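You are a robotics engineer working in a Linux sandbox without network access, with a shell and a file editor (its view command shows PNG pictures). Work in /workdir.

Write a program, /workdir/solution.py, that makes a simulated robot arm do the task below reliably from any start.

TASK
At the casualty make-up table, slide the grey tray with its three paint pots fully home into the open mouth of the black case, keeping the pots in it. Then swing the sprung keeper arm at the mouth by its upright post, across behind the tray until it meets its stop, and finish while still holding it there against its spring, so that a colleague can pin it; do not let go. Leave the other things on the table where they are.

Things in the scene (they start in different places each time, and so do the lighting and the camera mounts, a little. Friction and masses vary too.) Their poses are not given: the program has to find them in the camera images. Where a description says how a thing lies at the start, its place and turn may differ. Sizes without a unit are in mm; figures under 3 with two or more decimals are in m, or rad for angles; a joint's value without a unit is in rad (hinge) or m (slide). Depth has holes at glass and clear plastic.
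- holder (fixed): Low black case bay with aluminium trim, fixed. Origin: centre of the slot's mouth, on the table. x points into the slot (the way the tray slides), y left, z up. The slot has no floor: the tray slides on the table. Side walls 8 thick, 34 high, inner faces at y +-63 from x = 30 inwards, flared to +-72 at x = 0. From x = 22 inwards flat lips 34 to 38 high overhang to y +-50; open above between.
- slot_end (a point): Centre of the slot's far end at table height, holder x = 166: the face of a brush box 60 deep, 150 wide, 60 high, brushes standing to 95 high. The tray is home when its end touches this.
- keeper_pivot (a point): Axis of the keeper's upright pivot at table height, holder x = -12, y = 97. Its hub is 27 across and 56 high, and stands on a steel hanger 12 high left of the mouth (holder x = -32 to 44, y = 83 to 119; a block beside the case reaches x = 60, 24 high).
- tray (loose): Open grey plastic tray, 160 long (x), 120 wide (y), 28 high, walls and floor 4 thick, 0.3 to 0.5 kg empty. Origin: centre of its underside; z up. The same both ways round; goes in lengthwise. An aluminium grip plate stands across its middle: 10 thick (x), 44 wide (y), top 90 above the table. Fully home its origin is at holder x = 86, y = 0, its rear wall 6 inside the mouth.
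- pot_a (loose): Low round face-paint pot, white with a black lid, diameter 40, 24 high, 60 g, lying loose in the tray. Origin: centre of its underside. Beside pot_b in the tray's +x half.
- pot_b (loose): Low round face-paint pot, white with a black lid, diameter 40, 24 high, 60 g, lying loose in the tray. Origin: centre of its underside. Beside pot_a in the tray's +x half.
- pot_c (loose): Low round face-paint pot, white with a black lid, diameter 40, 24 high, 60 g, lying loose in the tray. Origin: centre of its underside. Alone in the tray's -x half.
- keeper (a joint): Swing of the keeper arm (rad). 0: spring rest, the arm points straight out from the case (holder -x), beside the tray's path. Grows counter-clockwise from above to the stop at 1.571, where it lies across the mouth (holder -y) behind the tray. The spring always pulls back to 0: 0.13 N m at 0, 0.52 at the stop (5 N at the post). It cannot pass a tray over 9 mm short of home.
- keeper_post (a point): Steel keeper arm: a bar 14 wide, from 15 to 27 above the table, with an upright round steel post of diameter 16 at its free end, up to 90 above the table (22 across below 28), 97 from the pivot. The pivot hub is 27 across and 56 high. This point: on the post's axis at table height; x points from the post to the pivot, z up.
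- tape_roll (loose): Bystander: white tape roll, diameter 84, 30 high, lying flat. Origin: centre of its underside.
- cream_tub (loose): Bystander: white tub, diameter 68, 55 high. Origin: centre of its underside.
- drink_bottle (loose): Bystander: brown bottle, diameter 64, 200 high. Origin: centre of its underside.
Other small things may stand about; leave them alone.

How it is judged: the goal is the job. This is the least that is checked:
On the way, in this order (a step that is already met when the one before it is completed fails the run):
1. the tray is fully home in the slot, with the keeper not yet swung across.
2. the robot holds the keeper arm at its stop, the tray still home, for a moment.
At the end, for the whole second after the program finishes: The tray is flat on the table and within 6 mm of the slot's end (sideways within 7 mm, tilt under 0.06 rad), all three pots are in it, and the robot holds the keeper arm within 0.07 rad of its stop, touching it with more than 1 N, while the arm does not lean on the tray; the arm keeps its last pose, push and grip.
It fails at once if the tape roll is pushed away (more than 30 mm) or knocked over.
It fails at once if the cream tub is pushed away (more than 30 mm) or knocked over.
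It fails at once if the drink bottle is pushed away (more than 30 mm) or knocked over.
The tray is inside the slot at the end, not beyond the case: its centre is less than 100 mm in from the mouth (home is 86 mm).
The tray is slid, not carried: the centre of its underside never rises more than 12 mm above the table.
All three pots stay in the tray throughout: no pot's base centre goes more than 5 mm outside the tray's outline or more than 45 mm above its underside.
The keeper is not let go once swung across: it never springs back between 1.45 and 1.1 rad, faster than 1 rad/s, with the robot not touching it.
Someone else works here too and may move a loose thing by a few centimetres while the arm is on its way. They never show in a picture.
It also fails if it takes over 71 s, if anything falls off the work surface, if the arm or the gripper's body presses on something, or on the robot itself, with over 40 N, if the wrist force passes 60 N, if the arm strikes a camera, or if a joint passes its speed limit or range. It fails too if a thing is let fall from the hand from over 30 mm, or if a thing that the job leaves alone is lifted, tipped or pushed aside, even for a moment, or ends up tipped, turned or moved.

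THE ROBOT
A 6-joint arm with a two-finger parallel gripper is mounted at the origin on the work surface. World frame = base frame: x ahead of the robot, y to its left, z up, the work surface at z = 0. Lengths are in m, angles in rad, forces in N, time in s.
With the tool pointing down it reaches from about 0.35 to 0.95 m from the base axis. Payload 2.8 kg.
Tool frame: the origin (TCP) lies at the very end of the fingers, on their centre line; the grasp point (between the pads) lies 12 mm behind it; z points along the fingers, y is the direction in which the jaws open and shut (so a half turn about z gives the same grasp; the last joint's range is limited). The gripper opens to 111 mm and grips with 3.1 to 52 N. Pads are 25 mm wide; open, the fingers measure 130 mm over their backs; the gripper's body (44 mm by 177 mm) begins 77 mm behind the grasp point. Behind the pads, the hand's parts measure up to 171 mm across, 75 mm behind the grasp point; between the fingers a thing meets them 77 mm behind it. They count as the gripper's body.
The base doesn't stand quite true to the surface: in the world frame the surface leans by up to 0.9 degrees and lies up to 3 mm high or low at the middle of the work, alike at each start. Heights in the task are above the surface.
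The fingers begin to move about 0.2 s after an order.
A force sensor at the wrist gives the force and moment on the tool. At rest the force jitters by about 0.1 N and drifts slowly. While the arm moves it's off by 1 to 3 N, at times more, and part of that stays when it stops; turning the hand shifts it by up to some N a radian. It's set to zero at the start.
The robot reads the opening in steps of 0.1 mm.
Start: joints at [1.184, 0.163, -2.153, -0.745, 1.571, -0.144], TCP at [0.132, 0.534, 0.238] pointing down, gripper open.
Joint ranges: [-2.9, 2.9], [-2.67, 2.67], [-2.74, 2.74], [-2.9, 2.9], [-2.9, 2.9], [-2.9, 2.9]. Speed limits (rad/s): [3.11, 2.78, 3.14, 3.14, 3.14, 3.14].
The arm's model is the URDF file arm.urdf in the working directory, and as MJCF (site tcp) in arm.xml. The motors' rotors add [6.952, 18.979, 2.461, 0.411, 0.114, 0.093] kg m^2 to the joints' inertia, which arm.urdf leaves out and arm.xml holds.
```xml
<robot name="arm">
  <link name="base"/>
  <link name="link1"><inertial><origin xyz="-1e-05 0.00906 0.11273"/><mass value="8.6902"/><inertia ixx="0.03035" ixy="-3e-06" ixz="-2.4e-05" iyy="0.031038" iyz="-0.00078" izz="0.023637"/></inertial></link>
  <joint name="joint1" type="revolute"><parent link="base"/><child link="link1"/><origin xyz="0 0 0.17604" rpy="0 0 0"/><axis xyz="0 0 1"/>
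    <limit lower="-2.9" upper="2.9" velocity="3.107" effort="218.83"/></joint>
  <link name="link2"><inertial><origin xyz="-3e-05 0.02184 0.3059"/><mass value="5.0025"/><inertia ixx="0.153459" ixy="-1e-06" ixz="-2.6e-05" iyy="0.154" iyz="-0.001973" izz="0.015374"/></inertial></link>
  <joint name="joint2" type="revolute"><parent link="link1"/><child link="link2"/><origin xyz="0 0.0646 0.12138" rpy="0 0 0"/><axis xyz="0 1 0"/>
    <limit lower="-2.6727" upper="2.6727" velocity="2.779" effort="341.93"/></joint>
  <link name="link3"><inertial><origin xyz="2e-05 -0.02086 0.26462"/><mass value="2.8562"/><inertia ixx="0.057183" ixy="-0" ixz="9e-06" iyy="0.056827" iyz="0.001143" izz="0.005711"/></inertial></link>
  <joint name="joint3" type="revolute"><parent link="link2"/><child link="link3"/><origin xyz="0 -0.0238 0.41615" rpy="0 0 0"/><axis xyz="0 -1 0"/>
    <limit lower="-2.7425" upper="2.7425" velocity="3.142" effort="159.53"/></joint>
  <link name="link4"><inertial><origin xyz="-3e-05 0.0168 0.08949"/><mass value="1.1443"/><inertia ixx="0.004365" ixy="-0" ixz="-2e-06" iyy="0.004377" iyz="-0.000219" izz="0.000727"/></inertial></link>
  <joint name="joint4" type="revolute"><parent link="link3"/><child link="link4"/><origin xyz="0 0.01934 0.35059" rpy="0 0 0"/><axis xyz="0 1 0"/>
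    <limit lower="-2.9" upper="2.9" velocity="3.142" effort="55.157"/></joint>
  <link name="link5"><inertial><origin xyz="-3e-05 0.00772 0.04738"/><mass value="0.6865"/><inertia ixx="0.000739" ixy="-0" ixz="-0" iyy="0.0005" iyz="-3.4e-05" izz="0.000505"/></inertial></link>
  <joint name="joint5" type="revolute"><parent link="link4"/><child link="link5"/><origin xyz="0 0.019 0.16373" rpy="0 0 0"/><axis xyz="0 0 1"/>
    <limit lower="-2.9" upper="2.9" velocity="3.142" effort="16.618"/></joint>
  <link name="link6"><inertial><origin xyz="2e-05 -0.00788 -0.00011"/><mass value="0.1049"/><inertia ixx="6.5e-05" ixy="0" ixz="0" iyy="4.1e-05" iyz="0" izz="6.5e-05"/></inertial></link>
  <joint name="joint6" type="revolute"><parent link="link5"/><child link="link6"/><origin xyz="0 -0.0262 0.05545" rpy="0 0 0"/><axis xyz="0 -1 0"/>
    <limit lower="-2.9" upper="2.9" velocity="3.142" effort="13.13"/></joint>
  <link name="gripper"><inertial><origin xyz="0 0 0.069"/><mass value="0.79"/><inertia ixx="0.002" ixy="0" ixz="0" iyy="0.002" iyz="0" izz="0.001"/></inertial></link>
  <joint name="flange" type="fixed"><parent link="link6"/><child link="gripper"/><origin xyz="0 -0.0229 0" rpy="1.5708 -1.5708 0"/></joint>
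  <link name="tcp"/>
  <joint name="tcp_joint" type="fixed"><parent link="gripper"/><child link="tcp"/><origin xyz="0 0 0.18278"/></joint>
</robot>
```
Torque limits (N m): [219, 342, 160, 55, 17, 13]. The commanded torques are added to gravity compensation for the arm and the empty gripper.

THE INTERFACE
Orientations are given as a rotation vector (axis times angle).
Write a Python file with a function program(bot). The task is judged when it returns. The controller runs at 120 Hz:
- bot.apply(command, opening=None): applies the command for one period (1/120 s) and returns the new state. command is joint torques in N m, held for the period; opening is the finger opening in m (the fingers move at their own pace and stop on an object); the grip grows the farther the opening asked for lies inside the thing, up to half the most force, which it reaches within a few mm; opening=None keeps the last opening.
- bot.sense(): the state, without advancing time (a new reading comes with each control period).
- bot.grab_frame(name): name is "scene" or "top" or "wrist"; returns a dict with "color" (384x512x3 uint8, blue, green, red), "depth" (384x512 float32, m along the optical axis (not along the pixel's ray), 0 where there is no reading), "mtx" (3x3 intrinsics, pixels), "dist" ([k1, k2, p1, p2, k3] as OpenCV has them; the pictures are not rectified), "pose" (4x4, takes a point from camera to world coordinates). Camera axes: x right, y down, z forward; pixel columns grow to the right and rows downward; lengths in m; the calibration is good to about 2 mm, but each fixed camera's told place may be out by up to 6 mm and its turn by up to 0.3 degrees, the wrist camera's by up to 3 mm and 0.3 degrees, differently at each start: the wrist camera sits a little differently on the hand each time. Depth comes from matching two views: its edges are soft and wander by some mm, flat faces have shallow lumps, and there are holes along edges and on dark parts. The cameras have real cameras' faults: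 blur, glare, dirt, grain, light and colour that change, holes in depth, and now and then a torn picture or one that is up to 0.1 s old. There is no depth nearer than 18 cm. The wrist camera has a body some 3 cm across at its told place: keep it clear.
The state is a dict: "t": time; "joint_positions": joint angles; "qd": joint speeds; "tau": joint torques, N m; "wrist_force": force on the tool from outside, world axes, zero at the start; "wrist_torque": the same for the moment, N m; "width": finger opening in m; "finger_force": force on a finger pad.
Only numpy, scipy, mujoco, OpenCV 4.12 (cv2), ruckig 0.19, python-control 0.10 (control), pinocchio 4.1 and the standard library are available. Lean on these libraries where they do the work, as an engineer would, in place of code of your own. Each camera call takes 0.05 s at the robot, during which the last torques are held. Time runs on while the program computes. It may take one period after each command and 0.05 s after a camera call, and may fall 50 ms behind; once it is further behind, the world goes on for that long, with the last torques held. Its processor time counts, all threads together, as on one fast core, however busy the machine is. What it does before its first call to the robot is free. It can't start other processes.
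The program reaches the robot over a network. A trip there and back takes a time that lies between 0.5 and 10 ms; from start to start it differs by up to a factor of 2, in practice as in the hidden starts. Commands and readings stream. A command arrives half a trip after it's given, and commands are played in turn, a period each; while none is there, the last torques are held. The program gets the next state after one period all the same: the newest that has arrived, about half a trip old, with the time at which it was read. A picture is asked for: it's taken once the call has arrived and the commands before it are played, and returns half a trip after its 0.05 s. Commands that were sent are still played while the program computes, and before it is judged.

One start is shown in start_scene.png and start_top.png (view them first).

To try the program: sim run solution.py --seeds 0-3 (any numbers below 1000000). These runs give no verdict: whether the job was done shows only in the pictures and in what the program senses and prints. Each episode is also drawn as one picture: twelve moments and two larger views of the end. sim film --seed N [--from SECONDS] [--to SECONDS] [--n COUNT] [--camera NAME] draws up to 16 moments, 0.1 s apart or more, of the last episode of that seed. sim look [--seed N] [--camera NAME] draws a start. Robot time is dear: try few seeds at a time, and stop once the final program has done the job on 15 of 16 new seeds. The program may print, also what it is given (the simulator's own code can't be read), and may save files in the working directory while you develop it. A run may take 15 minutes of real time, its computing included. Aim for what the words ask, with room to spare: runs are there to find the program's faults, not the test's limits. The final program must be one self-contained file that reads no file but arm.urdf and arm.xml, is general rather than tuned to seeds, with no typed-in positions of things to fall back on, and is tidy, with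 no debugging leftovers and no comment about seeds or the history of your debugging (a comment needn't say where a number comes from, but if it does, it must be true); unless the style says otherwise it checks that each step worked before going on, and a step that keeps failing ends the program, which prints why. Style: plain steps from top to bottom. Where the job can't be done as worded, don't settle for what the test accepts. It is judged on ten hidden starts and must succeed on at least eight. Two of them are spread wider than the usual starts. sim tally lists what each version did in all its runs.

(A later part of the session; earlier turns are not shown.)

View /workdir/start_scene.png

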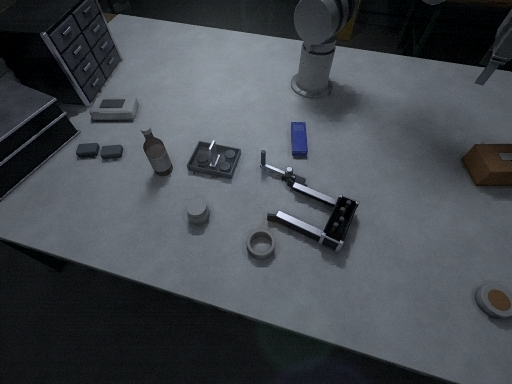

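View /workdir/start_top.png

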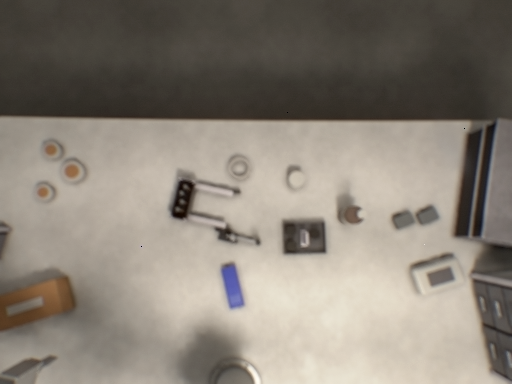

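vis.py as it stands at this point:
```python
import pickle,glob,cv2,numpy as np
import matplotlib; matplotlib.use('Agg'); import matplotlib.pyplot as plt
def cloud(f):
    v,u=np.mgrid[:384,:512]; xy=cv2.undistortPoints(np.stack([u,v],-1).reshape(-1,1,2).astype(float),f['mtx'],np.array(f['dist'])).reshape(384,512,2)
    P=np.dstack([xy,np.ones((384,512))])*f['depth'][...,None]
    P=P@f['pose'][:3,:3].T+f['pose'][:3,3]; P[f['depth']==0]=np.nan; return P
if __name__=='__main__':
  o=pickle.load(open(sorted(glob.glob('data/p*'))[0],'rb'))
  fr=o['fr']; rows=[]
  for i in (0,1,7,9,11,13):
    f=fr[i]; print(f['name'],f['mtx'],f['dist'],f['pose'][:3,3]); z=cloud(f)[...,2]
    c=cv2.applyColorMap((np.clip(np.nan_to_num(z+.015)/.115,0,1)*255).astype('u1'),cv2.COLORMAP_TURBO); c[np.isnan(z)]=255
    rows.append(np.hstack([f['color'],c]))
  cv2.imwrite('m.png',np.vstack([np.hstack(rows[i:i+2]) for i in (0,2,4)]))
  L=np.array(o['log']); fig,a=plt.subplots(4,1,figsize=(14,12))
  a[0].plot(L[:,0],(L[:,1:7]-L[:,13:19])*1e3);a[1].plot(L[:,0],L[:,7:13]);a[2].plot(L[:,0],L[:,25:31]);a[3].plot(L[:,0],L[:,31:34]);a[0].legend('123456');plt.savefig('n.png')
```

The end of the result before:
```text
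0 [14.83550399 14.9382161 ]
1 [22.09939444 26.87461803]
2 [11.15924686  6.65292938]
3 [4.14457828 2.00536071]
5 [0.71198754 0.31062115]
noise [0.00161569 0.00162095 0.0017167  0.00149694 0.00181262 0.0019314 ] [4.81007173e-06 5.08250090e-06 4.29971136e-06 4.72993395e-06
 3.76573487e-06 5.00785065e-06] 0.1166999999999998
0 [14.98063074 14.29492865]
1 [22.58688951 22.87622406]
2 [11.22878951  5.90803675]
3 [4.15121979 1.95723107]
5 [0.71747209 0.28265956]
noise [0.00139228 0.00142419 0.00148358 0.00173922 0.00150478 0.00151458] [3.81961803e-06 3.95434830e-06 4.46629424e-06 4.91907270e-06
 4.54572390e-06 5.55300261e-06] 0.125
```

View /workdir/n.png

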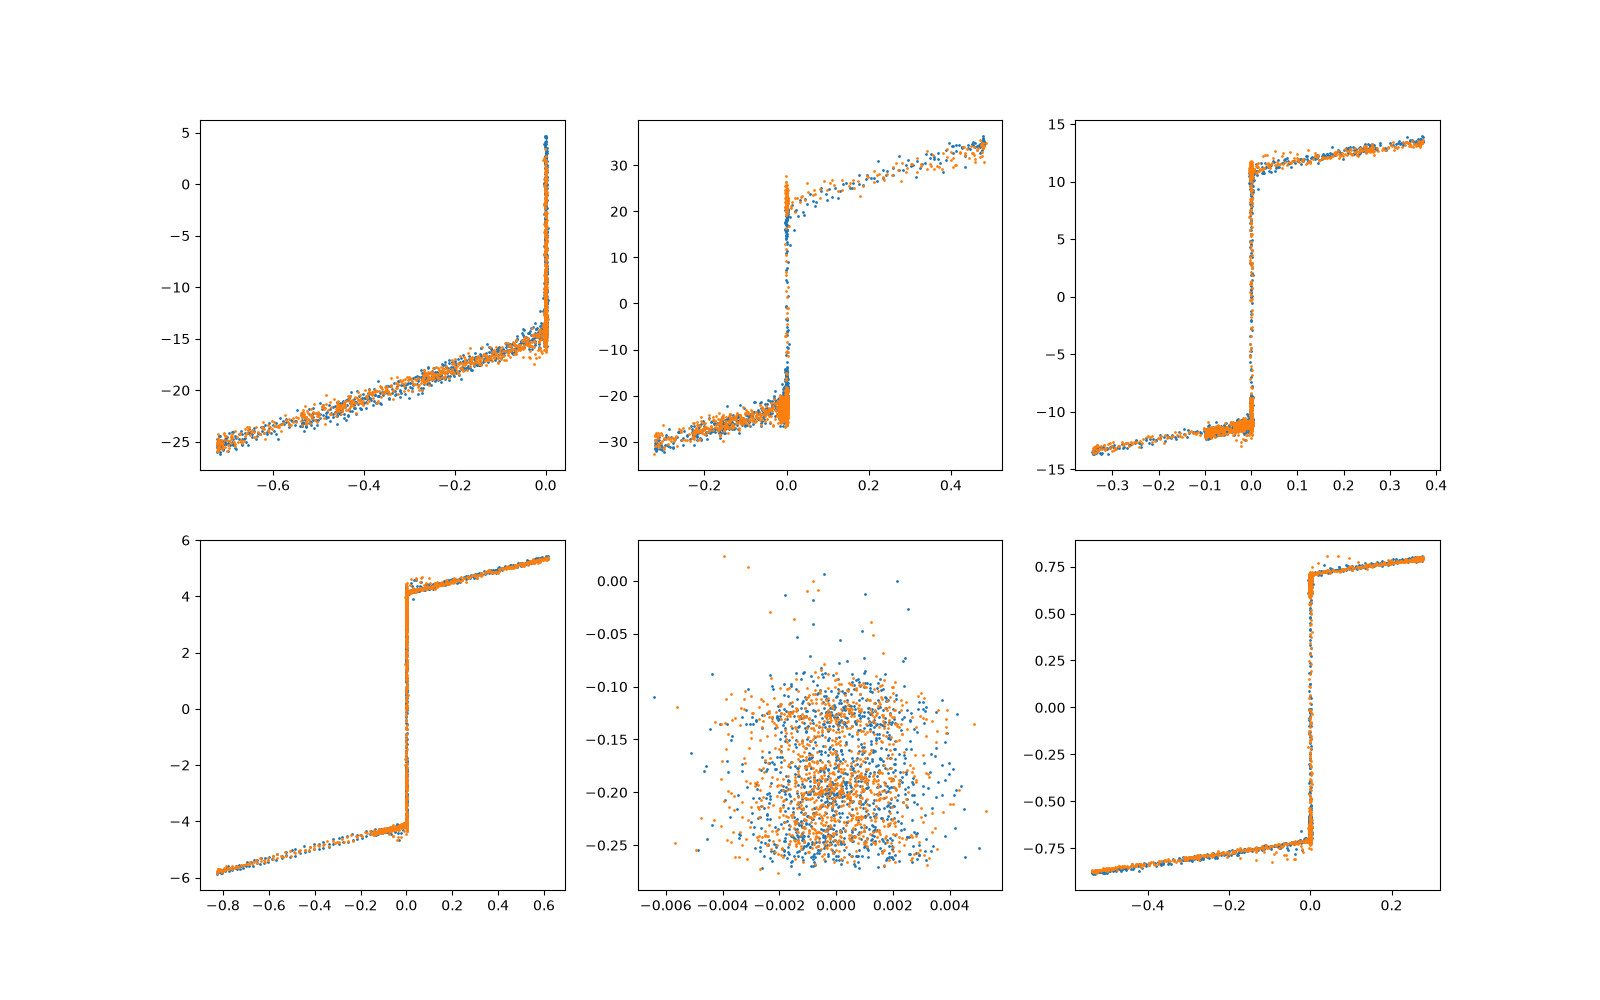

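```bash
cd /workdir; cat > o.py <<'E'
from vis import *
o=pickle.load(open(sorted(glob.glob('data/p*'))[0],'rb')); fr=o['fr']
fig,a=plt.subplots(2,2,figsize=(20,14))
for ax,i in zip(a.flat,(9,11,13,0)):
    P=cloud(fr[i]).reshape(-1,3); P=P[np.isfinite(P[:,2])]; P=P[(P[:,0]>.3)&(P[:,0]<.8)&(abs(P[:,1])<.6)]
    k=abs(P[:,2])<.015
    for t in (.006,.004,.003):
        c=np.linalg.lstsq(np.c_[P[k,:2],np.ones(k.sum())],P[k,2],rcond=None)[0]; h=P[:,2]-P[:,:2]@c[:2]-c[2]; k=abs(h)<t
    print(c,c@[.55,0,1],h[k].std())
    k=h>.007; o_=np.argsort(h[k]); ax.scatter(-P[k,1][o_],P[k,0][o_],c=h[k][o_],s=2 if i else 6,cmap='turbo',vmin=0,vmax=.1); ax.set_aspect(1)
    ax.set_xlim({9:(-.4,.02),11:(-.1,.3),13:(-.1,.3),0:(-.4,.6)}[i]); ax.set_ylim(.4,.75) 
plt.tight_layout();plt.savefig('n.png')
E
python o.py
```

View /workdir/n.png

```text
[-0.00530776 -0.00807824  0.00276283] -0.0001564420821560963 0.0008407152390508123
[-0.00480093 -0.00837446  0.002225  ] -0.0004155169347766479 0.0009003818585846997
[-0.00537713 -0.0079641   0.00212456] -0.0008328603477290365 0.0009492897527560524
[-0.00387609 -0.00500236  0.00452593] 0.0023940746321588022 0.00158744544673072
```

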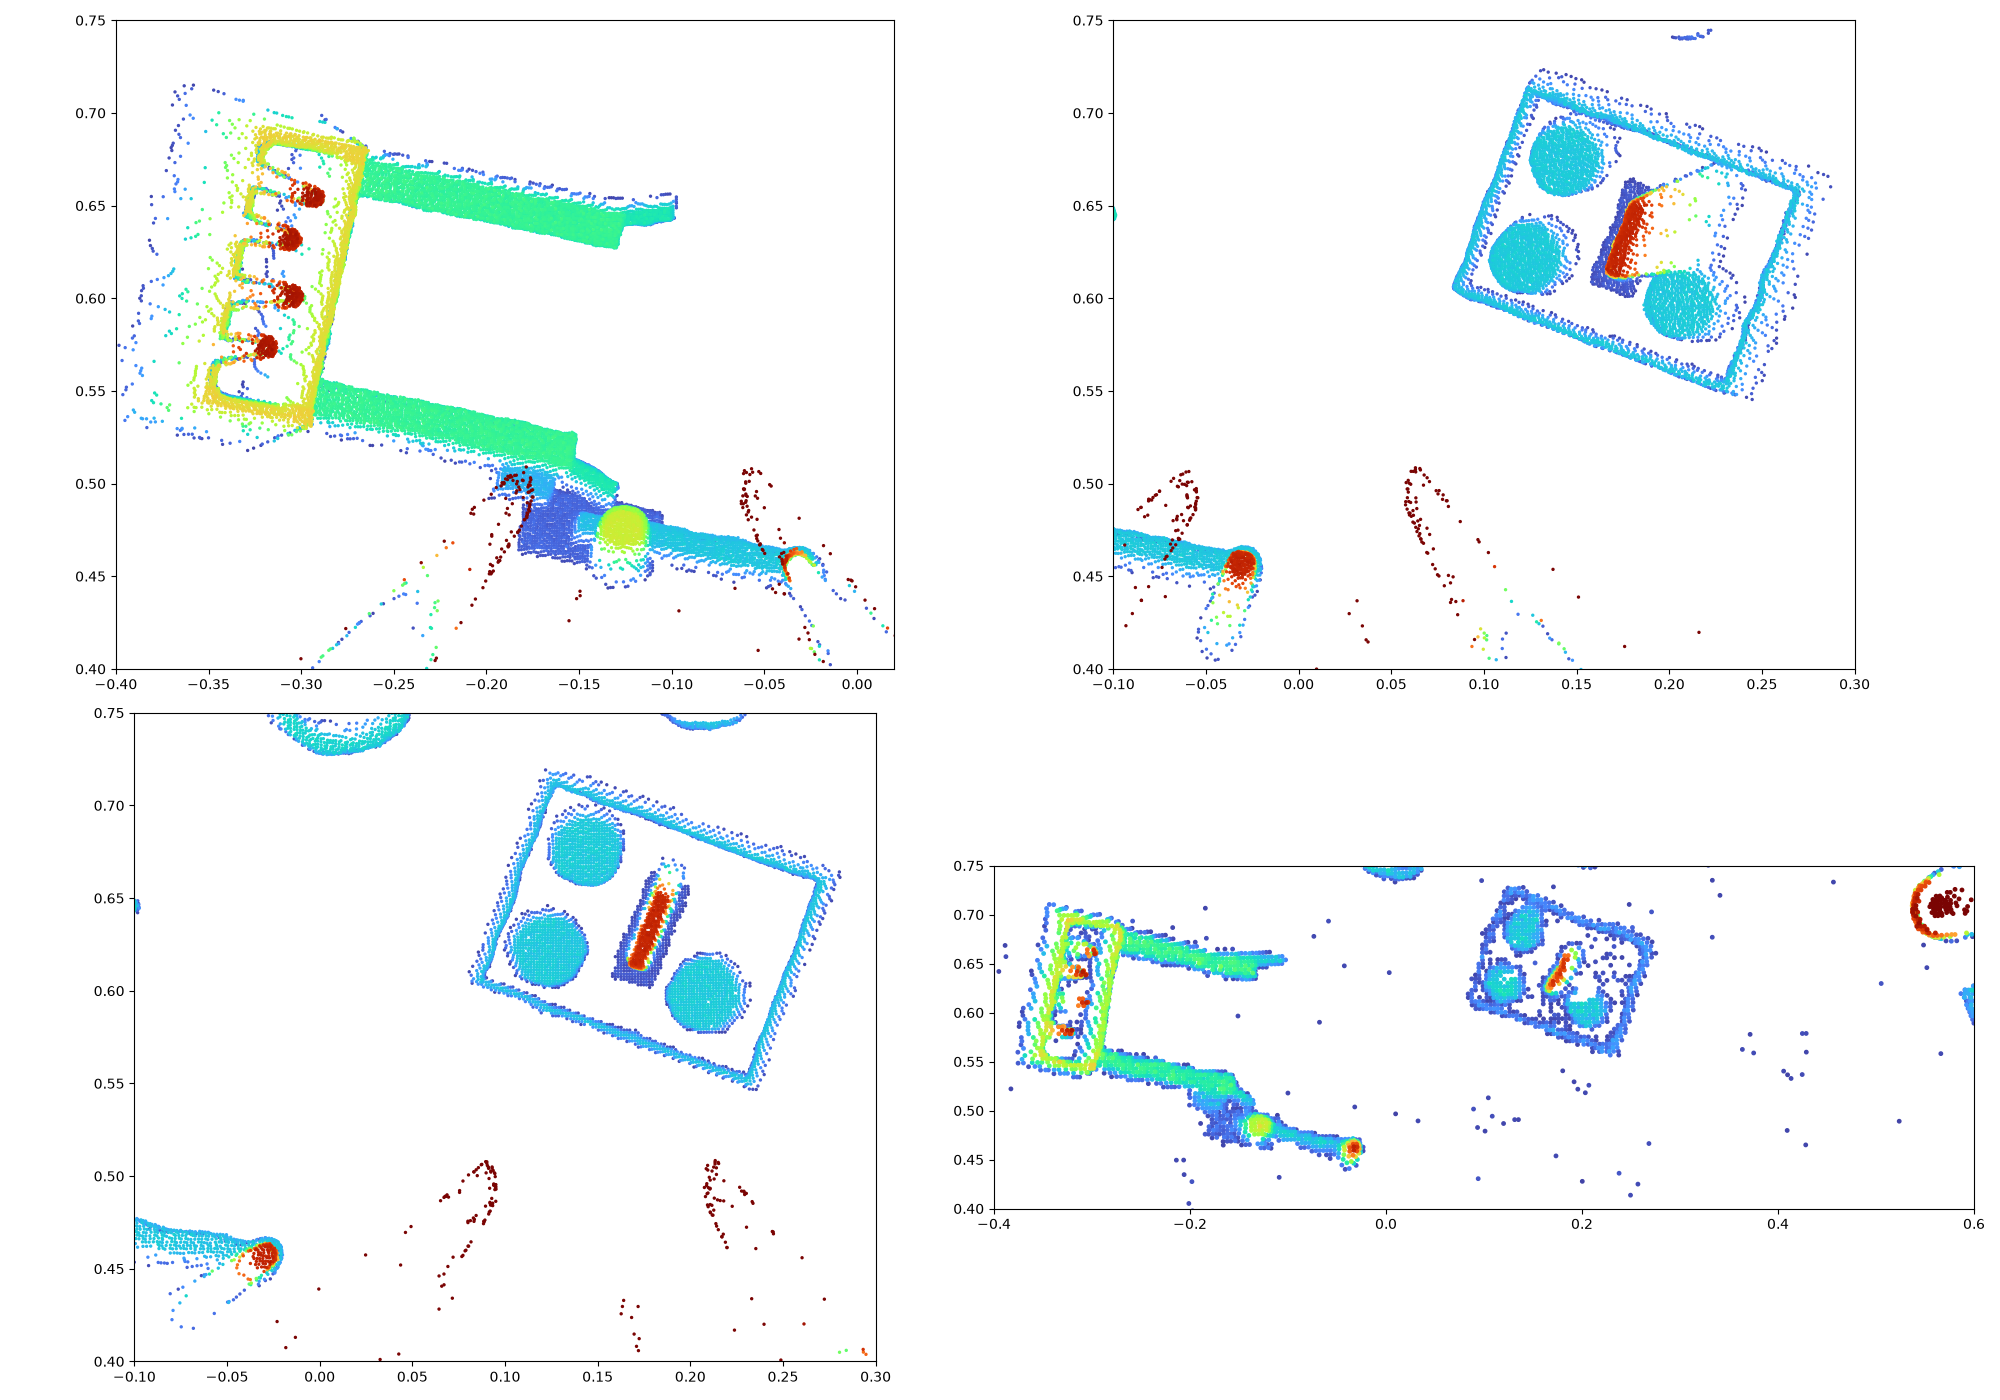

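```bash
cd /workdir; cat > solution.py <<'E'
"""Slide the paint tray home into the case, then swing the keeper across and hold it.

A planar pose is (x, y, yaw) on the table; a hand pose is (x, y, height, yaw), with the
fingers square to the table. Units are m, rad, N and s.
"""
import itertools

import cv2
import mujoco
import numpy as np
import ruckig
from scipy import ndimage, optimize, sparse
from scipy.spatial.transform import Rotation

DT = 1 / 120
TRIES = 3

# The things, in the holder's frame or the tray's own.
HOME_X = 0.086                    # tray centre when home
STAGE_X = -0.105                  # tray centre when lined up outside the mouth
TRAY_HALF = np.array([0.080, 0.060])
PLATE_THICKNESS = 0.010
PIVOT = np.array([-0.012, 0.097])
KEEPER_LENGTH = 0.097
KEEPER_STOP = np.pi / 2
POST_DIAMETER = 0.016

# Fingertip heights and the opening for the approach.
TRAVEL_HEIGHT = 0.24              # above the bottle
HOLDER_LOOK_HEIGHT = 0.16
HOVER_HEIGHT = 0.12               # above the plate, the post and the brushes
GRIP_HEIGHT = 0.063               # above the pots and the keeper's hub
OPEN = 0.060

# The map of the table in front of the robot.
CELL = 0.004
MAP_CORNER = np.array([0.20, -0.70])
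MAP_SHAPE = (200, 350)


class StepFailed(Exception):
    pass


def check(ok, why):
    if not ok:
        raise StepFailed(why)


# ---------------------------------------------------------------- planar geometry

def turn(yaw):
    return np.array([[np.cos(yaw), -np.sin(yaw)], [np.sin(yaw), np.cos(yaw)]])


def wrap(angle, period=2 * np.pi):
    return (angle + period / 2) % period - period / 2


def compose(frame, pose):
    return np.r_[frame[:2] + turn(frame[2]) @ pose[:2], frame[2] + pose[2]]


def relative(frame, pose):
    return np.r_[local(frame, pose[:2]), pose[2] - frame[2]]


def local(frame, points):
    return (points - frame[:2]) @ turn(frame[2])


def hand_pose(planar, height):
    return np.array([planar[0], planar[1], height, planar[2]])


class Table:
    """The plane z = a x + b y + c, and the change between world and table coordinates."""

    def __init__(self, plane):
        self.plane = np.array(plane)
        normal = np.array([-plane[0], -plane[1], 1.0])
        self.normal = normal / np.linalg.norm(normal)
        self.lean = Rotation.from_rotvec(np.cross([0, 0, 1], self.normal)).as_matrix()

    @classmethod
    def fit(cls, points):
        basis = np.c_[points[:, :2], np.ones(len(points))]
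        plane = np.zeros(3)
        for band in (0.02, 0.008, 0.004, 0.003):
            on = np.abs(points[:, 2] - basis @ plane) < band
            check(on.sum() > 200, "the table is not visible")
            plane = np.linalg.lstsq(basis[on], points[on, 2], rcond=None)[0]
        return cls(plane)

    def from_world(self, points):
        height = points[..., 2] - points[..., :2] @ self.plane[:2] - self.plane[2]
        height = height[..., None] * self.normal[2]
        return np.concatenate([points[..., :2] - height * self.normal[:2], height], axis=-1)

    def tool_frame(self, pose):
        x, y, height, yaw = pose
        c, s = np.cos(yaw), np.sin(yaw)
        position = np.array([x, y, self.plane @ [x, y, 1]]) + height * self.normal
        return position, self.lean @ np.array([[c, s, 0], [s, -c, 0], [0, 0, -1]])


# ---------------------------------------------------------------- perception

def box(x0, x1, y0, y1):
    """Signed distance function of a rectangle."""
    centre, half = np.array([x0 + x1, y0 + y1]) / 2, np.array([x1 - x0, y1 - y0]) / 2
    return lambda p: (np.abs(p - centre) - half).max(axis=-1)


def disc(x, y, radius):
    return lambda p: np.linalg.norm(p - [x, y], axis=-1) - radius


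def rim(outline, thickness):
    return lambda p: np.abs(outline(p) + thickness / 2) - thickness / 2


class Shape:
    """A thing as its top faces, each (height, outline), and an area of unknown content."""

    def __init__(self, name, faces, extent, unknown):
        self.name, self.faces, self.extent, self.unknown = name, faces, extent, unknown

    def template(self, yaw):
        """Heights of the turned shape on the map's grid, and which cells count."""
        axis = np.arange(-round(self.extent / CELL), round(self.extent / CELL) + 1) * CELL
        p = np.stack(np.meshgrid(axis, axis, indexing="ij"), axis=-1) @ turn(yaw)
        gaps = np.array([outline(p) for _, outline in self.faces])
        tops = np.array([top for top, _ in self.faces])[:, None, None]
        heights = (tops * np.clip(0.5 - gaps / CELL, 0, 1)).max(axis=0)
        counts = (gaps.min(axis=0) < 0.002) | ((gaps.min(axis=0) < 0.016) & (self.unknown(p) > 0))
        return heights, counts.astype(np.float32)


HOLDER = Shape("case", [
    (0.038, box(0.022, 0.166, 0.050, 0.071)),
    (0.038, box(0.022, 0.166, -0.071, -0.050)),
    (0.060, rim(box(0.166, 0.226, -0.075, 0.075), 0.006)),
    (0.056, disc(*PIVOT, 0.0135)),
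    (0.027, box(PIVOT[0] - KEEPER_LENGTH, PIVOT[0] - 0.014, PIVOT[1] - 0.007, PIVOT[1] + 0.007)),
    (0.090, disc(PIVOT[0] - KEEPER_LENGTH, PIVOT[1], POST_DIAMETER / 2)),
], extent=0.26, unknown=box(0.170, 0.222, -0.071, 0.071))

TRAY_OUTLINE = box(-TRAY_HALF[0], TRAY_HALF[0], -TRAY_HALF[1], TRAY_HALF[1])
TRAY = Shape("tray", [
    (0.026, rim(TRAY_OUTLINE, 0.004)),        # soft edges make the thin rim read a little low
    (0.090, box(-0.005, 0.005, -0.022, 0.022)),
], extent=0.12, unknown=box(-0.074, 0.074, -0.054, 0.054))


def cells_of(points):
    """Flat map index of each point, and which points lie on the map."""
    index = np.rint((points[:, :2] - MAP_CORNER) / CELL).astype(int)
    inside = ((index >= 0) & (index < MAP_SHAPE)).all(axis=1)
    return index[:, 0] * MAP_SHAPE[1] + index[:, 1], inside


def height_map(points):
    """Mean height in each cell of the map; NaN where nothing was seen."""
    cell, inside = cells_of(points)
    size = MAP_SHAPE[0] * MAP_SHAPE[1]
    count = np.bincount(cell[inside], minlength=size)
    total = np.bincount(cell[inside], points[inside, 2], minlength=size)
    return np.where(count > 0, total / np.maximum(count, 1), np.nan).reshape(MAP_SHAPE)


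class View:
    """Several depth pictures from one place, as points (x, y, height above the table)."""

    def __init__(self, frames):
        frame = frames[-1]
        stack = np.sort([f["depth"] for f in frames], axis=0)
        readings = (stack > 0).sum(axis=0)
        depth = np.take_along_axis(stack, (len(frames) - 1 - readings // 2).clip(0)[None], 0)[0]
        window = np.ones((3, 3), np.uint8)
        step = cv2.dilate(depth, window) - cv2.erode(depth, window)
        solid = step < 10 * depth / frame["mtx"][0, 0]      # not smeared across an edge
        rows, columns = np.nonzero(depth > 0)
        rays = cv2.undistortPoints(np.c_[columns, rows].astype(np.float32)[:, None],
                                   frame["mtx"], np.array(frame["dist"]))[:, 0]
        points = np.c_[rays, np.ones(len(rays))] * depth[rows, columns, None]
        points = points @ frame["pose"][:3, :3].T + frame["pose"][:3, 3]
        keep = cells_of(points)[1] & (points[:, 2] > -0.03) & (points[:, 2] < 0.22)
        self.table = Table.fit(points[keep][::7])
        self.points = self.table.from_world(points[keep])
        self.solid = solid[rows, columns][keep]

    def search(self, shape, near=None):
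        """Rough pose by template matching: on the whole map, or around an earlier pose."""
        def soften(heights):
            return cv2.GaussianBlur(np.sqrt(heights.clip(0.003, 0.1) - 0.003).astype(np.float32),
                                    (0, 0), 1.0)

        heights = height_map(self.points)
        nearest = ndimage.distance_transform_edt(np.isnan(heights), return_distances=False,
                                                 return_indices=True)
        margin = round(shape.extent / CELL)
        image = np.pad(soften(heights[tuple(nearest)]), margin)
        first, yaws = np.zeros(2, int), np.radians(np.arange(-180, 180, 5))
        if near is not None:
            first = np.rint((near[:2] - 0.08 - MAP_CORNER) / CELL).astype(int).clip(0)
            last = first + 2 * margin + round(0.16 / CELL)
            image = image[first[0]:last[0], first[1]:last[1]]
            yaws = near[2] + np.radians(np.arange(-32, 33, 4))
        best, pose = 0.0, None
        for yaw in yaws:
            template, counts = shape.template(yaw)
            template = soften(template) * counts
            overlap = cv2.matchTemplate(image, template, cv2.TM_CCORR)
            energy = cv2.matchTemplate(image ** 2, counts, cv2.TM_CCORR) + (template ** 2).sum()
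            score = 2 * overlap / energy
            if score.max() > best:
                cell = first + np.unravel_index(score.argmax(), score.shape)
                best, pose = score.max(), np.r_[MAP_CORNER + cell * CELL, yaw]
        self.score = best
        check(best > 0.6, f"the {shape.name} was not found (match {best:.2f})")
        return pose

    def refine(self, shape, pose):
        """Exact pose: the points at each face's height must fall inside its outline."""
        slices = [self.points[np.abs(self.points[:, 2] - top) < 0.005, :2] for top, _ in shape.faces]
        for gate in (0.008, 0.004, 0.002):
            chosen = [(p[outline(local(pose, p)) < gate], outline)
                      for p, (_, outline) in zip(slices, shape.faces)]
            check(sum(len(p) for p, _ in chosen) > 300, f"too little of the {shape.name} is visible")

            def misfit(guess):
                return np.concatenate([np.maximum(outline(local(guess, p)) + 0.002, 0)
                                       for p, outline in chosen])

            pose = optimize.least_squares(misfit, pose, loss="soft_l1", f_scale=0.002,
                                          x_scale=[1, 1, 10], max_nfev=15).x
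        return pose

    def locate(self, shape, near):
        return self.refine(shape, self.search(shape, near))

    def mark_obstacles(self, obstacles, tray):
        """Overwrite the cells seen in this view; the tray itself is no obstacle."""
        points = self.points[self.solid]
        points[TRAY_OUTLINE(local(tray, points[:, :2])) < 0.010, 2] = 0
        heights = height_map(points)
        seen = ~np.isnan(heights)
        obstacles[seen] = heights[seen] > 0.008


# ---------------------------------------------------------------- the tray's route

def plan_route(obstacles, holder, tray):
    """Tray poses in the holder's frame, from where it is to the mouth, around the obstacles."""
    labels, _ = ndimage.label(obstacles, np.ones((3, 3)))
    blocked = obstacles & (np.bincount(labels.ravel())[labels] >= 6)
    room = (ndimage.distance_transform_edt(~blocked) - ndimage.distance_transform_edt(blocked)) * CELL
    edge = np.linspace(-1, 1, 17)
    outline = TRAY_HALF * np.concatenate([np.c_[edge, side + 0 * edge][:, ::order]
                                          for side in (-1, 1) for order in (-1, 1)])

    def clearance(places, yaw):
        points = (places[:, None] + outline @ turn(yaw).T) @ turn(holder[2]).T + holder[:2]
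        cells = np.moveaxis((points - MAP_CORNER) / CELL, -1, 0)
        return ndimage.map_coordinates(room, cells, order=1, mode="nearest").min(axis=1) - CELL / 2

    start, goal = relative(holder, tray), np.array([STAGE_X, 0, 0])
    pitch = np.array([0.005, 0.005, 0.05])
    spare = np.array([12, 12, 3])
    origin = np.rint((start - goal) / pitch).astype(int)
    low, high = np.minimum(origin, 0) - spare, np.maximum(origin, 0) + spare
    poses = goal + pitch * np.moveaxis(np.mgrid[tuple(map(slice, low, high + 1))], 0, -1)
    grid = poses.shape[:3]
    free = np.stack([clearance(poses[:, :, k, :2].reshape(-1, 2), poses[0, 0, k, 2])
                     for k in range(grid[2])], axis=-1).ravel()
    cost = 1 + (np.maximum(0.025 - free, 0) / 0.007) ** 3 + 1000 * (free < 0.003)

    nodes = np.arange(cost.size).reshape(grid)
    edges = []
    for move in itertools.product((-1, 0, 1), repeat=3):
        if move > (0, 0, 0):
            a = nodes[tuple(slice(max(-m, 0), n - max(m, 0)) for m, n in zip(move, grid))].ravel()
            b = nodes[tuple(slice(max(m, 0), n - max(-m, 0)) for m, n in zip(move, grid))].ravel()
            edges.append((a, b, np.linalg.norm(move) * (cost[a] + cost[b])))
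    a, b, weight = map(np.concatenate, zip(*edges))
    graph = sparse.csr_matrix((weight, (a, b)), shape=(cost.size, cost.size))
    _, towards_goal = sparse.csgraph.dijkstra(graph, directed=False, indices=nodes[tuple(-low)],
                                              return_predecessors=True)
    route, node = [start], towards_goal[nodes[tuple(origin - low)]]
    while node >= 0:
        route.append(poses.reshape(-1, 3)[node])
        node = towards_goal[node]
    route = np.array(route if len(route) > 1 else [start, goal])

    padded = np.pad(route, ((8, 8), (0, 0)), mode="reflect", reflect_type="odd")
    route = ndimage.gaussian_filter1d(padded, 2.0, axis=0)[8:-8]
    along = np.array([clearance(pose[None, :2], pose[2])[0] for pose in route])
    check(along.min() > min(0.003, along[0] - 0.002), "there is no free way to the case for the tray")
    return route


# ---------------------------------------------------------------- the arm

def timed(start, end, speed, acceleration):
    """Jerk-limited motion from rest to rest, one position for each control period."""
    request = ruckig.InputParameter(len(start))
    request.current_position, request.target_position = list(start), list(end)
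    request.max_velocity = [speed] * len(start)
    request.max_acceleration = [acceleration] * len(start)
    request.max_jerk = [8 * acceleration] * len(start)
    motion = ruckig.Trajectory(len(start))
    ruckig.Ruckig(len(start)).calculate(request, motion)
    times = np.arange(1, int(motion.duration / DT) + 2) * DT
    return np.array([motion.at_time(min(t, motion.duration))[0] for t in times])


class Arm:
    """Computed-torque position control, which can give way to the wrist force."""

    BANDWIDTH = 24.0
    DRY_FRICTION = np.array([14.2, 21.2, 10.6, 3.95, 0.9, 0.68])
    VISCOUS_FRICTION = np.array([14.5, 24.0, 6.3, 2.0, 0.4, 0.3])
    TORQUE_LIMIT = np.array([150, 200, 100, 35, 12, 8])
    GIVE_RATE = 0.001             # m/s for each N beyond the dead band
    GIVE_DEAD_BAND = 2.5
    GIVE_RANGE = np.array([0.008, 0.008, 0.003])
    FORCE_LIMIT = 30.0

    def __init__(self, bot):
        self.bot = bot
        self.model = mujoco.MjModel.from_xml_path("arm.xml")
        self.model.opt.gravity[:] = 0
        self.model.opt.disableflags |= mujoco.mjtDisableBit.mjDSBL_CONSTRAINT
        self.data = mujoco.MjData(self.model)
        self.state = bot.sense()
        self.q, self.qd = np.array(self.state["joint_positions"]), np.zeros(6)
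        self.integral = np.zeros(6)
        self.table = None
        self.pose = None              # the hand pose asked for
        self.given = np.zeros(3)      # how far the hand has given way from it
        self.opening = None
        self.filtered_force, self.force_zero = np.zeros(3), np.zeros(3)

    @property
    def force(self):
        return self.filtered_force - self.force_zero

    def kinematics(self, q):
        self.data.qpos[:] = q
        mujoco.mj_kinematics(self.model, self.data)
        mujoco.mj_comPos(self.model, self.data)
        jacobian = np.zeros((6, 6))
        mujoco.mj_jacSite(self.model, self.data, jacobian[:3], jacobian[3:], 0)
        return self.data.site_xpos[0].copy(), self.data.site_xmat[0].reshape(3, 3).copy(), jacobian

    def solve(self, pose):
        position, rotation = self.table.tool_frame(pose)
        q = self.q.copy()
        for _ in range(60):
            p, r, jacobian = self.kinematics(q)
            error = np.r_[position - p, cv2.Rodrigues(rotation @ r.T)[0].ravel()]
            change = np.linalg.solve(jacobian, error)
            q += change / max(1, np.abs(change).max() / 0.3)
            if np.abs(error).max() < 1e-4:
                break
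        check(np.abs(error).max() < 1e-4 and (np.abs(q) < self.model.jnt_range[:, 1] - 0.05).all(),
              "a pose is out of the arm's reach")
        return q

    def where(self):
        """The hand's measured planar pose."""
        p, r, _ = self.kinematics(self.state["joint_positions"])
        yaw = self.pose[3] + wrap(np.arctan2(r[1, 0], r[0, 0]) - self.pose[3])
        return np.r_[self.table.from_world(p)[:2], yaw]

    def servo(self, q):
        """One control period towards the joint angles q."""
        qd = (q - self.q) / DT
        qdd = np.clip((qd - self.qd) / DT, -8, 8)
        error = self.q - self.qd * DT / 2 - self.state["joint_positions"]
        self.integral = np.clip(self.integral + error * DT, -0.01, 0.01)
        w = self.BANDWIDTH
        self.data.qpos[:], self.data.qvel[:] = q, qd
        self.data.qacc[:] = (qdd + w * w * (error + 4 * self.integral)
                             + 1.5 * w * (self.qd - self.state["qd"]))
        mujoco.mj_inverse(self.model, self.data)
        torque = (self.data.qfrc_inverse + self.VISCOUS_FRICTION * qd
                  + self.DRY_FRICTION * np.tanh((qd + 10 * error) / 0.005))
        self.q, self.qd = q, qd
        self.state = self.bot.apply(np.clip(torque, -self.TORQUE_LIMIT, self.TORQUE_LIMIT), self.opening)
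        self.filtered_force += 0.2 * (self.state["wrist_force"] - self.filtered_force)

    def step(self, pose, give=()):
        """One control period towards a hand pose, giving way along the given directions."""
        for direction in give:
            push = self.force @ direction
            excess = push - np.clip(push, -self.GIVE_DEAD_BAND, self.GIVE_DEAD_BAND)
            self.given += self.GIVE_RATE * excess * DT * direction
        self.given = np.clip(self.given, -self.GIVE_RANGE, self.GIVE_RANGE)
        self.pose = np.array(pose)
        self.servo(self.solve(self.pose + np.r_[self.given, 0]))
        check(np.linalg.norm(self.force) < self.FORCE_LIMIT, "the hand ran into something")

    def hold(self, seconds, give=()):
        """Stay put; returns the mean force over the second half of the time."""
        forces = []
        for _ in range(round(seconds / DT)):
            self.step(self.pose, give)
            forces.append(self.force)
        return np.mean(forces[len(forces) // 2:], axis=0)

    def zero_force(self):
        self.force_zero = self.force_zero + self.hold(0.35)

    def follow(self, poses, speed, give=lambda: (), until=lambda: False):
        """Move on through the hand poses; returns whether `until` ended the move."""
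        poses = np.vstack([self.pose, poses])
        lengths = np.linalg.norm(np.diff(poses, axis=0) * [1, 1, 1, 0.15], axis=1)
        marks = np.r_[0, np.cumsum(lengths + 1e-9)]
        for s in timed([0], [marks[-1]], speed, max(2.5 * speed, 0.1))[:, 0]:
            self.step([np.interp(s, marks, column) for column in poses.T], give())
            if until():
                return True
        return False

    def move(self, planar, height, speed=0.25, **options):
        return self.follow([hand_pose(planar, height)], speed, **options)

    def rise(self, height):
        self.pose, self.given = self.pose + np.r_[self.given, 0], np.zeros(3)
        self.move(self.pose[[0, 1, 3]], height, speed=0.2)

    def swing_to(self, planar, height):
        """A free move in joint space."""
        self.pose = hand_pose(planar, height)
        for q in timed(self.q, self.solve(self.pose), 1.0, 2.0):
            self.servo(q)

    def descend(self, planar):
        """Lower the open hand to gripping height; returns False if it lands on something."""
        self.zero_force()
        return not self.move(planar, GRIP_HEIGHT, speed=0.06, until=lambda: self.force[2] > 8)

    def set_jaws(self, opening, give=()):
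        """Order an opening and wait until the fingers rest; returns their opening."""
        self.opening = opening
        self.hold(0.35, give)
        for _ in range(25):
            before = self.state["width"]
            self.hold(0.1, give)
            if abs(self.state["width"] - before) < 0.0002:
                break
        return self.state["width"]

    def look(self, camera="wrist"):
        """Take pictures at rest; the joints' friction holds the arm while they are worked on."""
        if self.pose is not None:
            self.hold(0.25)
        self.bot.apply(np.zeros(6))
        return View([self.bot.grab_frame(camera) for _ in range(3)])


# ---------------------------------------------------------------- the job

UP = np.array([0.0, 0.0, 1.0])
ACROSS = np.array([0.0, 0.0, -np.pi / 2])     # hand on the tray: jaws along its length


def heading(yaw):
    return np.array([np.cos(yaw), np.sin(yaw), 0.0])


def find_things(arm):
    """Rough poses of the case and the tray from overhead."""
    for tries_left in reversed(range(TRIES)):
        try:
            view = arm.look("top")
            holder, tray = view.search(HOLDER), view.search(TRAY)
            break
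        except StepFailed:
            if not tries_left:
                raise
    arm.table = view.table
    tray[2] = holder[2] + wrap(tray[2] - holder[2], np.pi)
    return holder, tray


def measure_holder(arm, holder):
    """Look at the case from close by, with the hand turned as it will be for the push."""
    viewpoint = compose(holder, ACROSS + [0.04, 0.05, 0])
    arm.opening = OPEN
    arm.swing_to(viewpoint, TRAVEL_HEIGHT)
    arm.move(viewpoint, HOLDER_LOOK_HEIGHT)
    view = arm.look()
    arm.table = view.table
    return view.locate(HOLDER, holder), view


def grip_tray(arm, tray, obstacles):
    """Grip the plate, looking again on the way down in case the tray has been moved."""
    for _ in range(2 * TRIES):
        arm.move(compose(tray, ACROSS), HOVER_HEIGHT)
        view = arm.look()
        aimed_at, tray = tray, view.locate(TRAY, tray)
        view.mark_obstacles(obstacles, tray)
        if np.linalg.norm(tray[:2] - aimed_at[:2]) > 0.012:
            continue
        arm.move(compose(tray, ACROSS), HOVER_HEIGHT, speed=0.1)
        if arm.descend(compose(tray, ACROSS)):
            shift = relative(tray, arm.look().locate(TRAY, tray))
            if (np.abs(shift) < [0.005, 0.005, 0.08]).all():
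                arm.zero_force()
                if abs(arm.set_jaws(0.0, give=[UP]) - PLATE_THICKNESS) < 0.004:
                    return tray
                arm.set_jaws(OPEN)
        arm.rise(HOVER_HEIGHT)
    raise StepFailed("the tray's plate could not be gripped")


def slide_to_mouth(arm, holder, tray, obstacles):
    """Slide in short legs, looking and planning anew; returns the hand's pose on the tray."""
    for _ in range(10):
        view = arm.look()
        tray = view.refine(TRAY, tray)
        grip = relative(tray, arm.where())
        check(abs(arm.state["width"] - PLATE_THICKNESS) < 0.004 and abs(grip[1]) < 0.015,
              "the tray slipped in the fingers")
        if (np.abs(relative(holder, tray) - [STAGE_X, 0, 0]) < [0.01, 0.003, 0.03]).all():
            return grip
        view.mark_obstacles(obstacles, tray)
        route = plan_route(obstacles, holder, tray)
        leg = route[1:] if len(route) < 36 else route[1:26]
        arm.follow([hand_pose(compose(compose(holder, pose), grip), GRIP_HEIGHT) for pose in leg],
                   speed=0.08, give=lambda: [UP])
        tray = compose(holder, leg[-1])
    raise StepFailed("the tray could not be lined up with the mouth")


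def push_home(arm, holder, grip):
    """Push the tray down the slot until it meets the end, then ease off."""
    inwards, left = heading(holder[2]), heading(holder[2] + np.pi / 2)

    def push_to(x, speed, limit):
        return arm.move(compose(compose(holder, np.array([x, 0, 0])), grip), GRIP_HEIGHT, speed,
                        give=lambda: [UP, left], until=lambda: -arm.force @ inwards > limit)

    push_to(STAGE_X + 0.005, 0.05, 18)
    if not push_to(-0.035, 0.04, 18) and not push_to(HOME_X - 0.012, 0.06, 18):
        drag = -arm.hold(0.3) @ inwards
        push_to(HOME_X + 0.012, 0.01, max(drag, 4) + 7)
    arm.hold(0.3, give=[UP, left])
    print('DBG home', relative(holder, arm.where()) - grip, arm.force, arm.given)
    arm.hold(0.5, give=[UP, left, inwards])


def release_and_inspect(arm, holder):
    """Let go of the tray; returns its pose and how far it is short of home."""
    check(arm.set_jaws(OPEN) > OPEN - 0.01, "the fingers did not open")
    arm.rise(HOVER_HEIGHT)
    arm.move(compose(holder, ACROSS + [0.04, 0.05, 0]), HOLDER_LOOK_HEIGHT)
    view = arm.look()
    tray = view.locate(TRAY, compose(holder, np.array([HOME_X, 0, 0])))
    print('DBG inspect', relative(view.refine(HOLDER, holder), tray), relative(holder, view.refine(HOLDER, holder)))
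    return tray, HOME_X - relative(view.refine(HOLDER, holder), tray)[0]


def on_post(holder, angle):
    """The hand on the post at a keeper angle, its jaws along the direction of swing."""
    return compose(holder, np.r_[PIVOT - KEEPER_LENGTH * heading(angle)[:2], angle - np.pi])


def keeper_angle(arm, holder):
    towards_pivot = PIVOT - local(holder, arm.where()[:2])
    return np.arctan2(towards_pivot[1], towards_pivot[0])


def grip_post(arm, holder):
    """Grip the post a little way into its swing, so the jaws never force it backwards."""
    place = on_post(holder, 0.04)
    for _ in range(TRIES):
        arm.move(place, HOVER_HEIGHT + 0.01)
        if arm.descend(place):
            arm.zero_force()
            if abs(arm.set_jaws(0.0, give=[UP]) - POST_DIAMETER) < 0.004:
                return
            arm.set_jaws(OPEN)
        arm.rise(HOVER_HEIGHT)
    raise StepFailed("the keeper's post could not be gripped")


def swing_keeper(arm, holder):
    """Swing the keeper until its stop is felt, and stay pressing on it."""
    def outwards():
        return heading(arm.pose[3])

    def resistance(force):
        return -force @ heading(arm.pose[3] + np.pi / 2)

    def swing(angle, speed, until=lambda: False):
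        angles = np.linspace(arm.pose[3] + np.pi - holder[2], angle, 60)[1:]
        return arm.follow([hand_pose(on_post(holder, a), GRIP_HEIGHT) for a in angles], speed,
                          give=lambda: [UP, outwards()], until=until)

    swing(KEEPER_STOP - 0.12, 0.08, until=lambda: resistance(arm.force) > 18)
    spring = resistance(arm.hold(0.4))
    print('DBG pre', keeper_angle(arm, holder), spring, arm.force, arm.given)
    for _ in range(TRIES):
        swing(KEEPER_STOP + 0.15, 0.012, until=lambda: resistance(arm.force) > spring + 6)
        pressing = resistance(arm.hold(0.6)) - spring
        print('DBG stop', keeper_angle(arm, holder), pressing, arm.force, arm.given)
        if pressing > 3:
            break
    check(pressing > 3, "the keeper's stop was not felt")
    angle = keeper_angle(arm, holder)
    check(abs(angle - KEEPER_STOP) < 0.08, f"the keeper is blocked at {angle:.2f} rad")
    check(abs(arm.state["width"] - POST_DIAMETER) < 0.004, "the post slipped in the fingers")
    arm.hold(1.0)


def program(bot):
    arm = Arm(bot)
    try:
        # 1. Find the case and the tray, and measure the case.
        holder, tray = find_things(arm)
        holder, view = measure_holder(arm, holder)
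        obstacles = np.zeros(MAP_SHAPE, bool)
        view.mark_obstacles(obstacles, tray)

        # 2. Go to the tray and see what stands around it.
        arm.rise(TRAVEL_HEIGHT)
        arm.move(compose(tray, ACROSS), TRAVEL_HEIGHT, speed=0.35)
        view = arm.look()
        tray = view.locate(TRAY, tray)
        view.mark_obstacles(obstacles, tray)
        arm.move(compose(tray, ACROSS), TRAVEL_HEIGHT)

        # 3. Slide it home, and see that it is.
        for _ in range(TRIES):
            tray = grip_tray(arm, tray, obstacles)
            grip = slide_to_mouth(arm, holder, tray, obstacles)
            push_home(arm, holder, grip)
            tray, short = release_and_inspect(arm, holder)
            if short < 0.004:
                break
        check(short < 0.004, f"the tray stays {1000 * short:.0f} mm short of home")

        # 4. Swing the keeper across and keep holding it.
        grip_post(arm, holder)
        swing_keeper(arm, holder)
        print("The tray is home and the keeper is held at its stop.")
    except StepFailed as failure:
        bot.apply(np.zeros(6))
        print(f"Stopped: {failure}.")
E
cat > t.py <<'E'
import pickle,glob,time,numpy as np, solution as S
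np.set_printoptions(precision=4,suppress=True)
for fn in sorted(glob.glob('data/p*')):
    fr=pickle.load(open(fn,'rb'))['fr']; t=time.process_time()
    v=S.View(fr[0:6:2]); H=v.search(S.HOLDER); print(H,v.score); T=v.search(S.TRAY); print(T,v.score,time.process_time()-t)
    T[2]=H[2]+S.wrap(T[2]-H[2],np.pi); ob=np.zeros(S.MAP_SHAPE,bool)
    for i in (7,9,11,13):
        t=time.process_time(); v=S.View(fr[i:i+2])
        for sh,g in ((S.HOLDER,H),(S.TRAY,T)):
            try: p=v.locate(sh,g); print(i,sh.name,p,v.score,time.process_time()-t)
            except S.StepFailed as e: print(i,e)
        v.mark_obstacles(ob,p)
    t=time.process_time(); r=S.plan_route(ob,H,p); print(r[::6],time.process_time()-t)
E
python t.py
```

```text
[0.584  0.128  1.3963] 0.8287499
[ 0.644  -0.18   -1.9199] 0.9218698 1.706679331
7 case [0.5721 0.1163 1.3658] 0.77279764 0.6054585530000001
7 tray [ 0.6314 -0.1771  1.2096] 0.7990233 0.69382352
9 case [0.5722 0.1166 1.3676] 0.7534078 0.608425006
9 tray [ 0.6308 -0.1755  1.2176] 0.76702935 0.6964591879999995
11 case [0.572  0.1152 1.3684] 0.75329095 0.585708543
11 tray [ 0.6315 -0.1772  1.2141] 0.81341046 0.659782119
13 case [0.572  0.113  1.3703] 0.82256645 0.5961019300000006
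13 tray [ 0.6319 -0.1788  1.2159] 0.89614093 0.6761526660000001
[[-0.2938 -0.1005 -0.1804]
 [-0.265  -0.0701 -0.1499]
 [-0.235  -0.0439 -0.0888]
 [-0.205  -0.0151 -0.0007]
 [-0.175   0.0042  0.    ]
 [-0.145   0.005   0.    ]
 [-0.115   0.0034  0.    ]] 0.2833796419999999
[0.648  0.1    1.8326] 0.8475202
[ 0.584  -0.2    -1.6581] 0.9235614 1.771125370000001
7 case [0.6514 0.0828 1.7981] 0.7914984 0.6781536909999986
7 tray [ 0.5872 -0.2052  1.5027] 0.8174564 0.7715980189999989
9 case [0.6515 0.0825 1.7997] 0.76078767 0.6793237980000004
9 tray [ 0.5871 -0.205   1.4989] 0.82554656 0.7683054689999995
11 case [0.651  0.0818 1.7988] 0.77267295 0.6452140039999996
11 tray [ 0.587  -0.2054  1.5034] 0.8249444 0.7235865120000007
13 case [0.6503 0.0801 1.7947] 0.7943458 0.5466812510000008
13 tray [ 0.5867 -0.2064  1.5014] 0.9015971 0.6141459890000007
Traceback (most recent call last):
  File "/workdir/t.py", line 13, in <module>
    t=time.process_time(); r=S.plan_route(ob,H,p); print(r[::6],time.process_time()-t)
                             ~~~~~~~~~~~~^^^^^^^^
  File "/workdir/solution.py", line 299, in plan_route
    check(along.min() > min(0.003, along[0] - 0.002), "there is no free way to the case for the tray")
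    ~~~~~^^^^^^^^^^^^^^^^^^^^^^^^^^^^^^^^^^^^^^^^^^^^^^^^^^^^^^^^^^^^^^^^^^^^^^^^^^^^^^^^^^^^^^^^^^^^^
  File "/workdir/solution.py", line 47, in check
    raise StepFailed(why)
solution.StepFailed: there is no free way to the case for the tray
```

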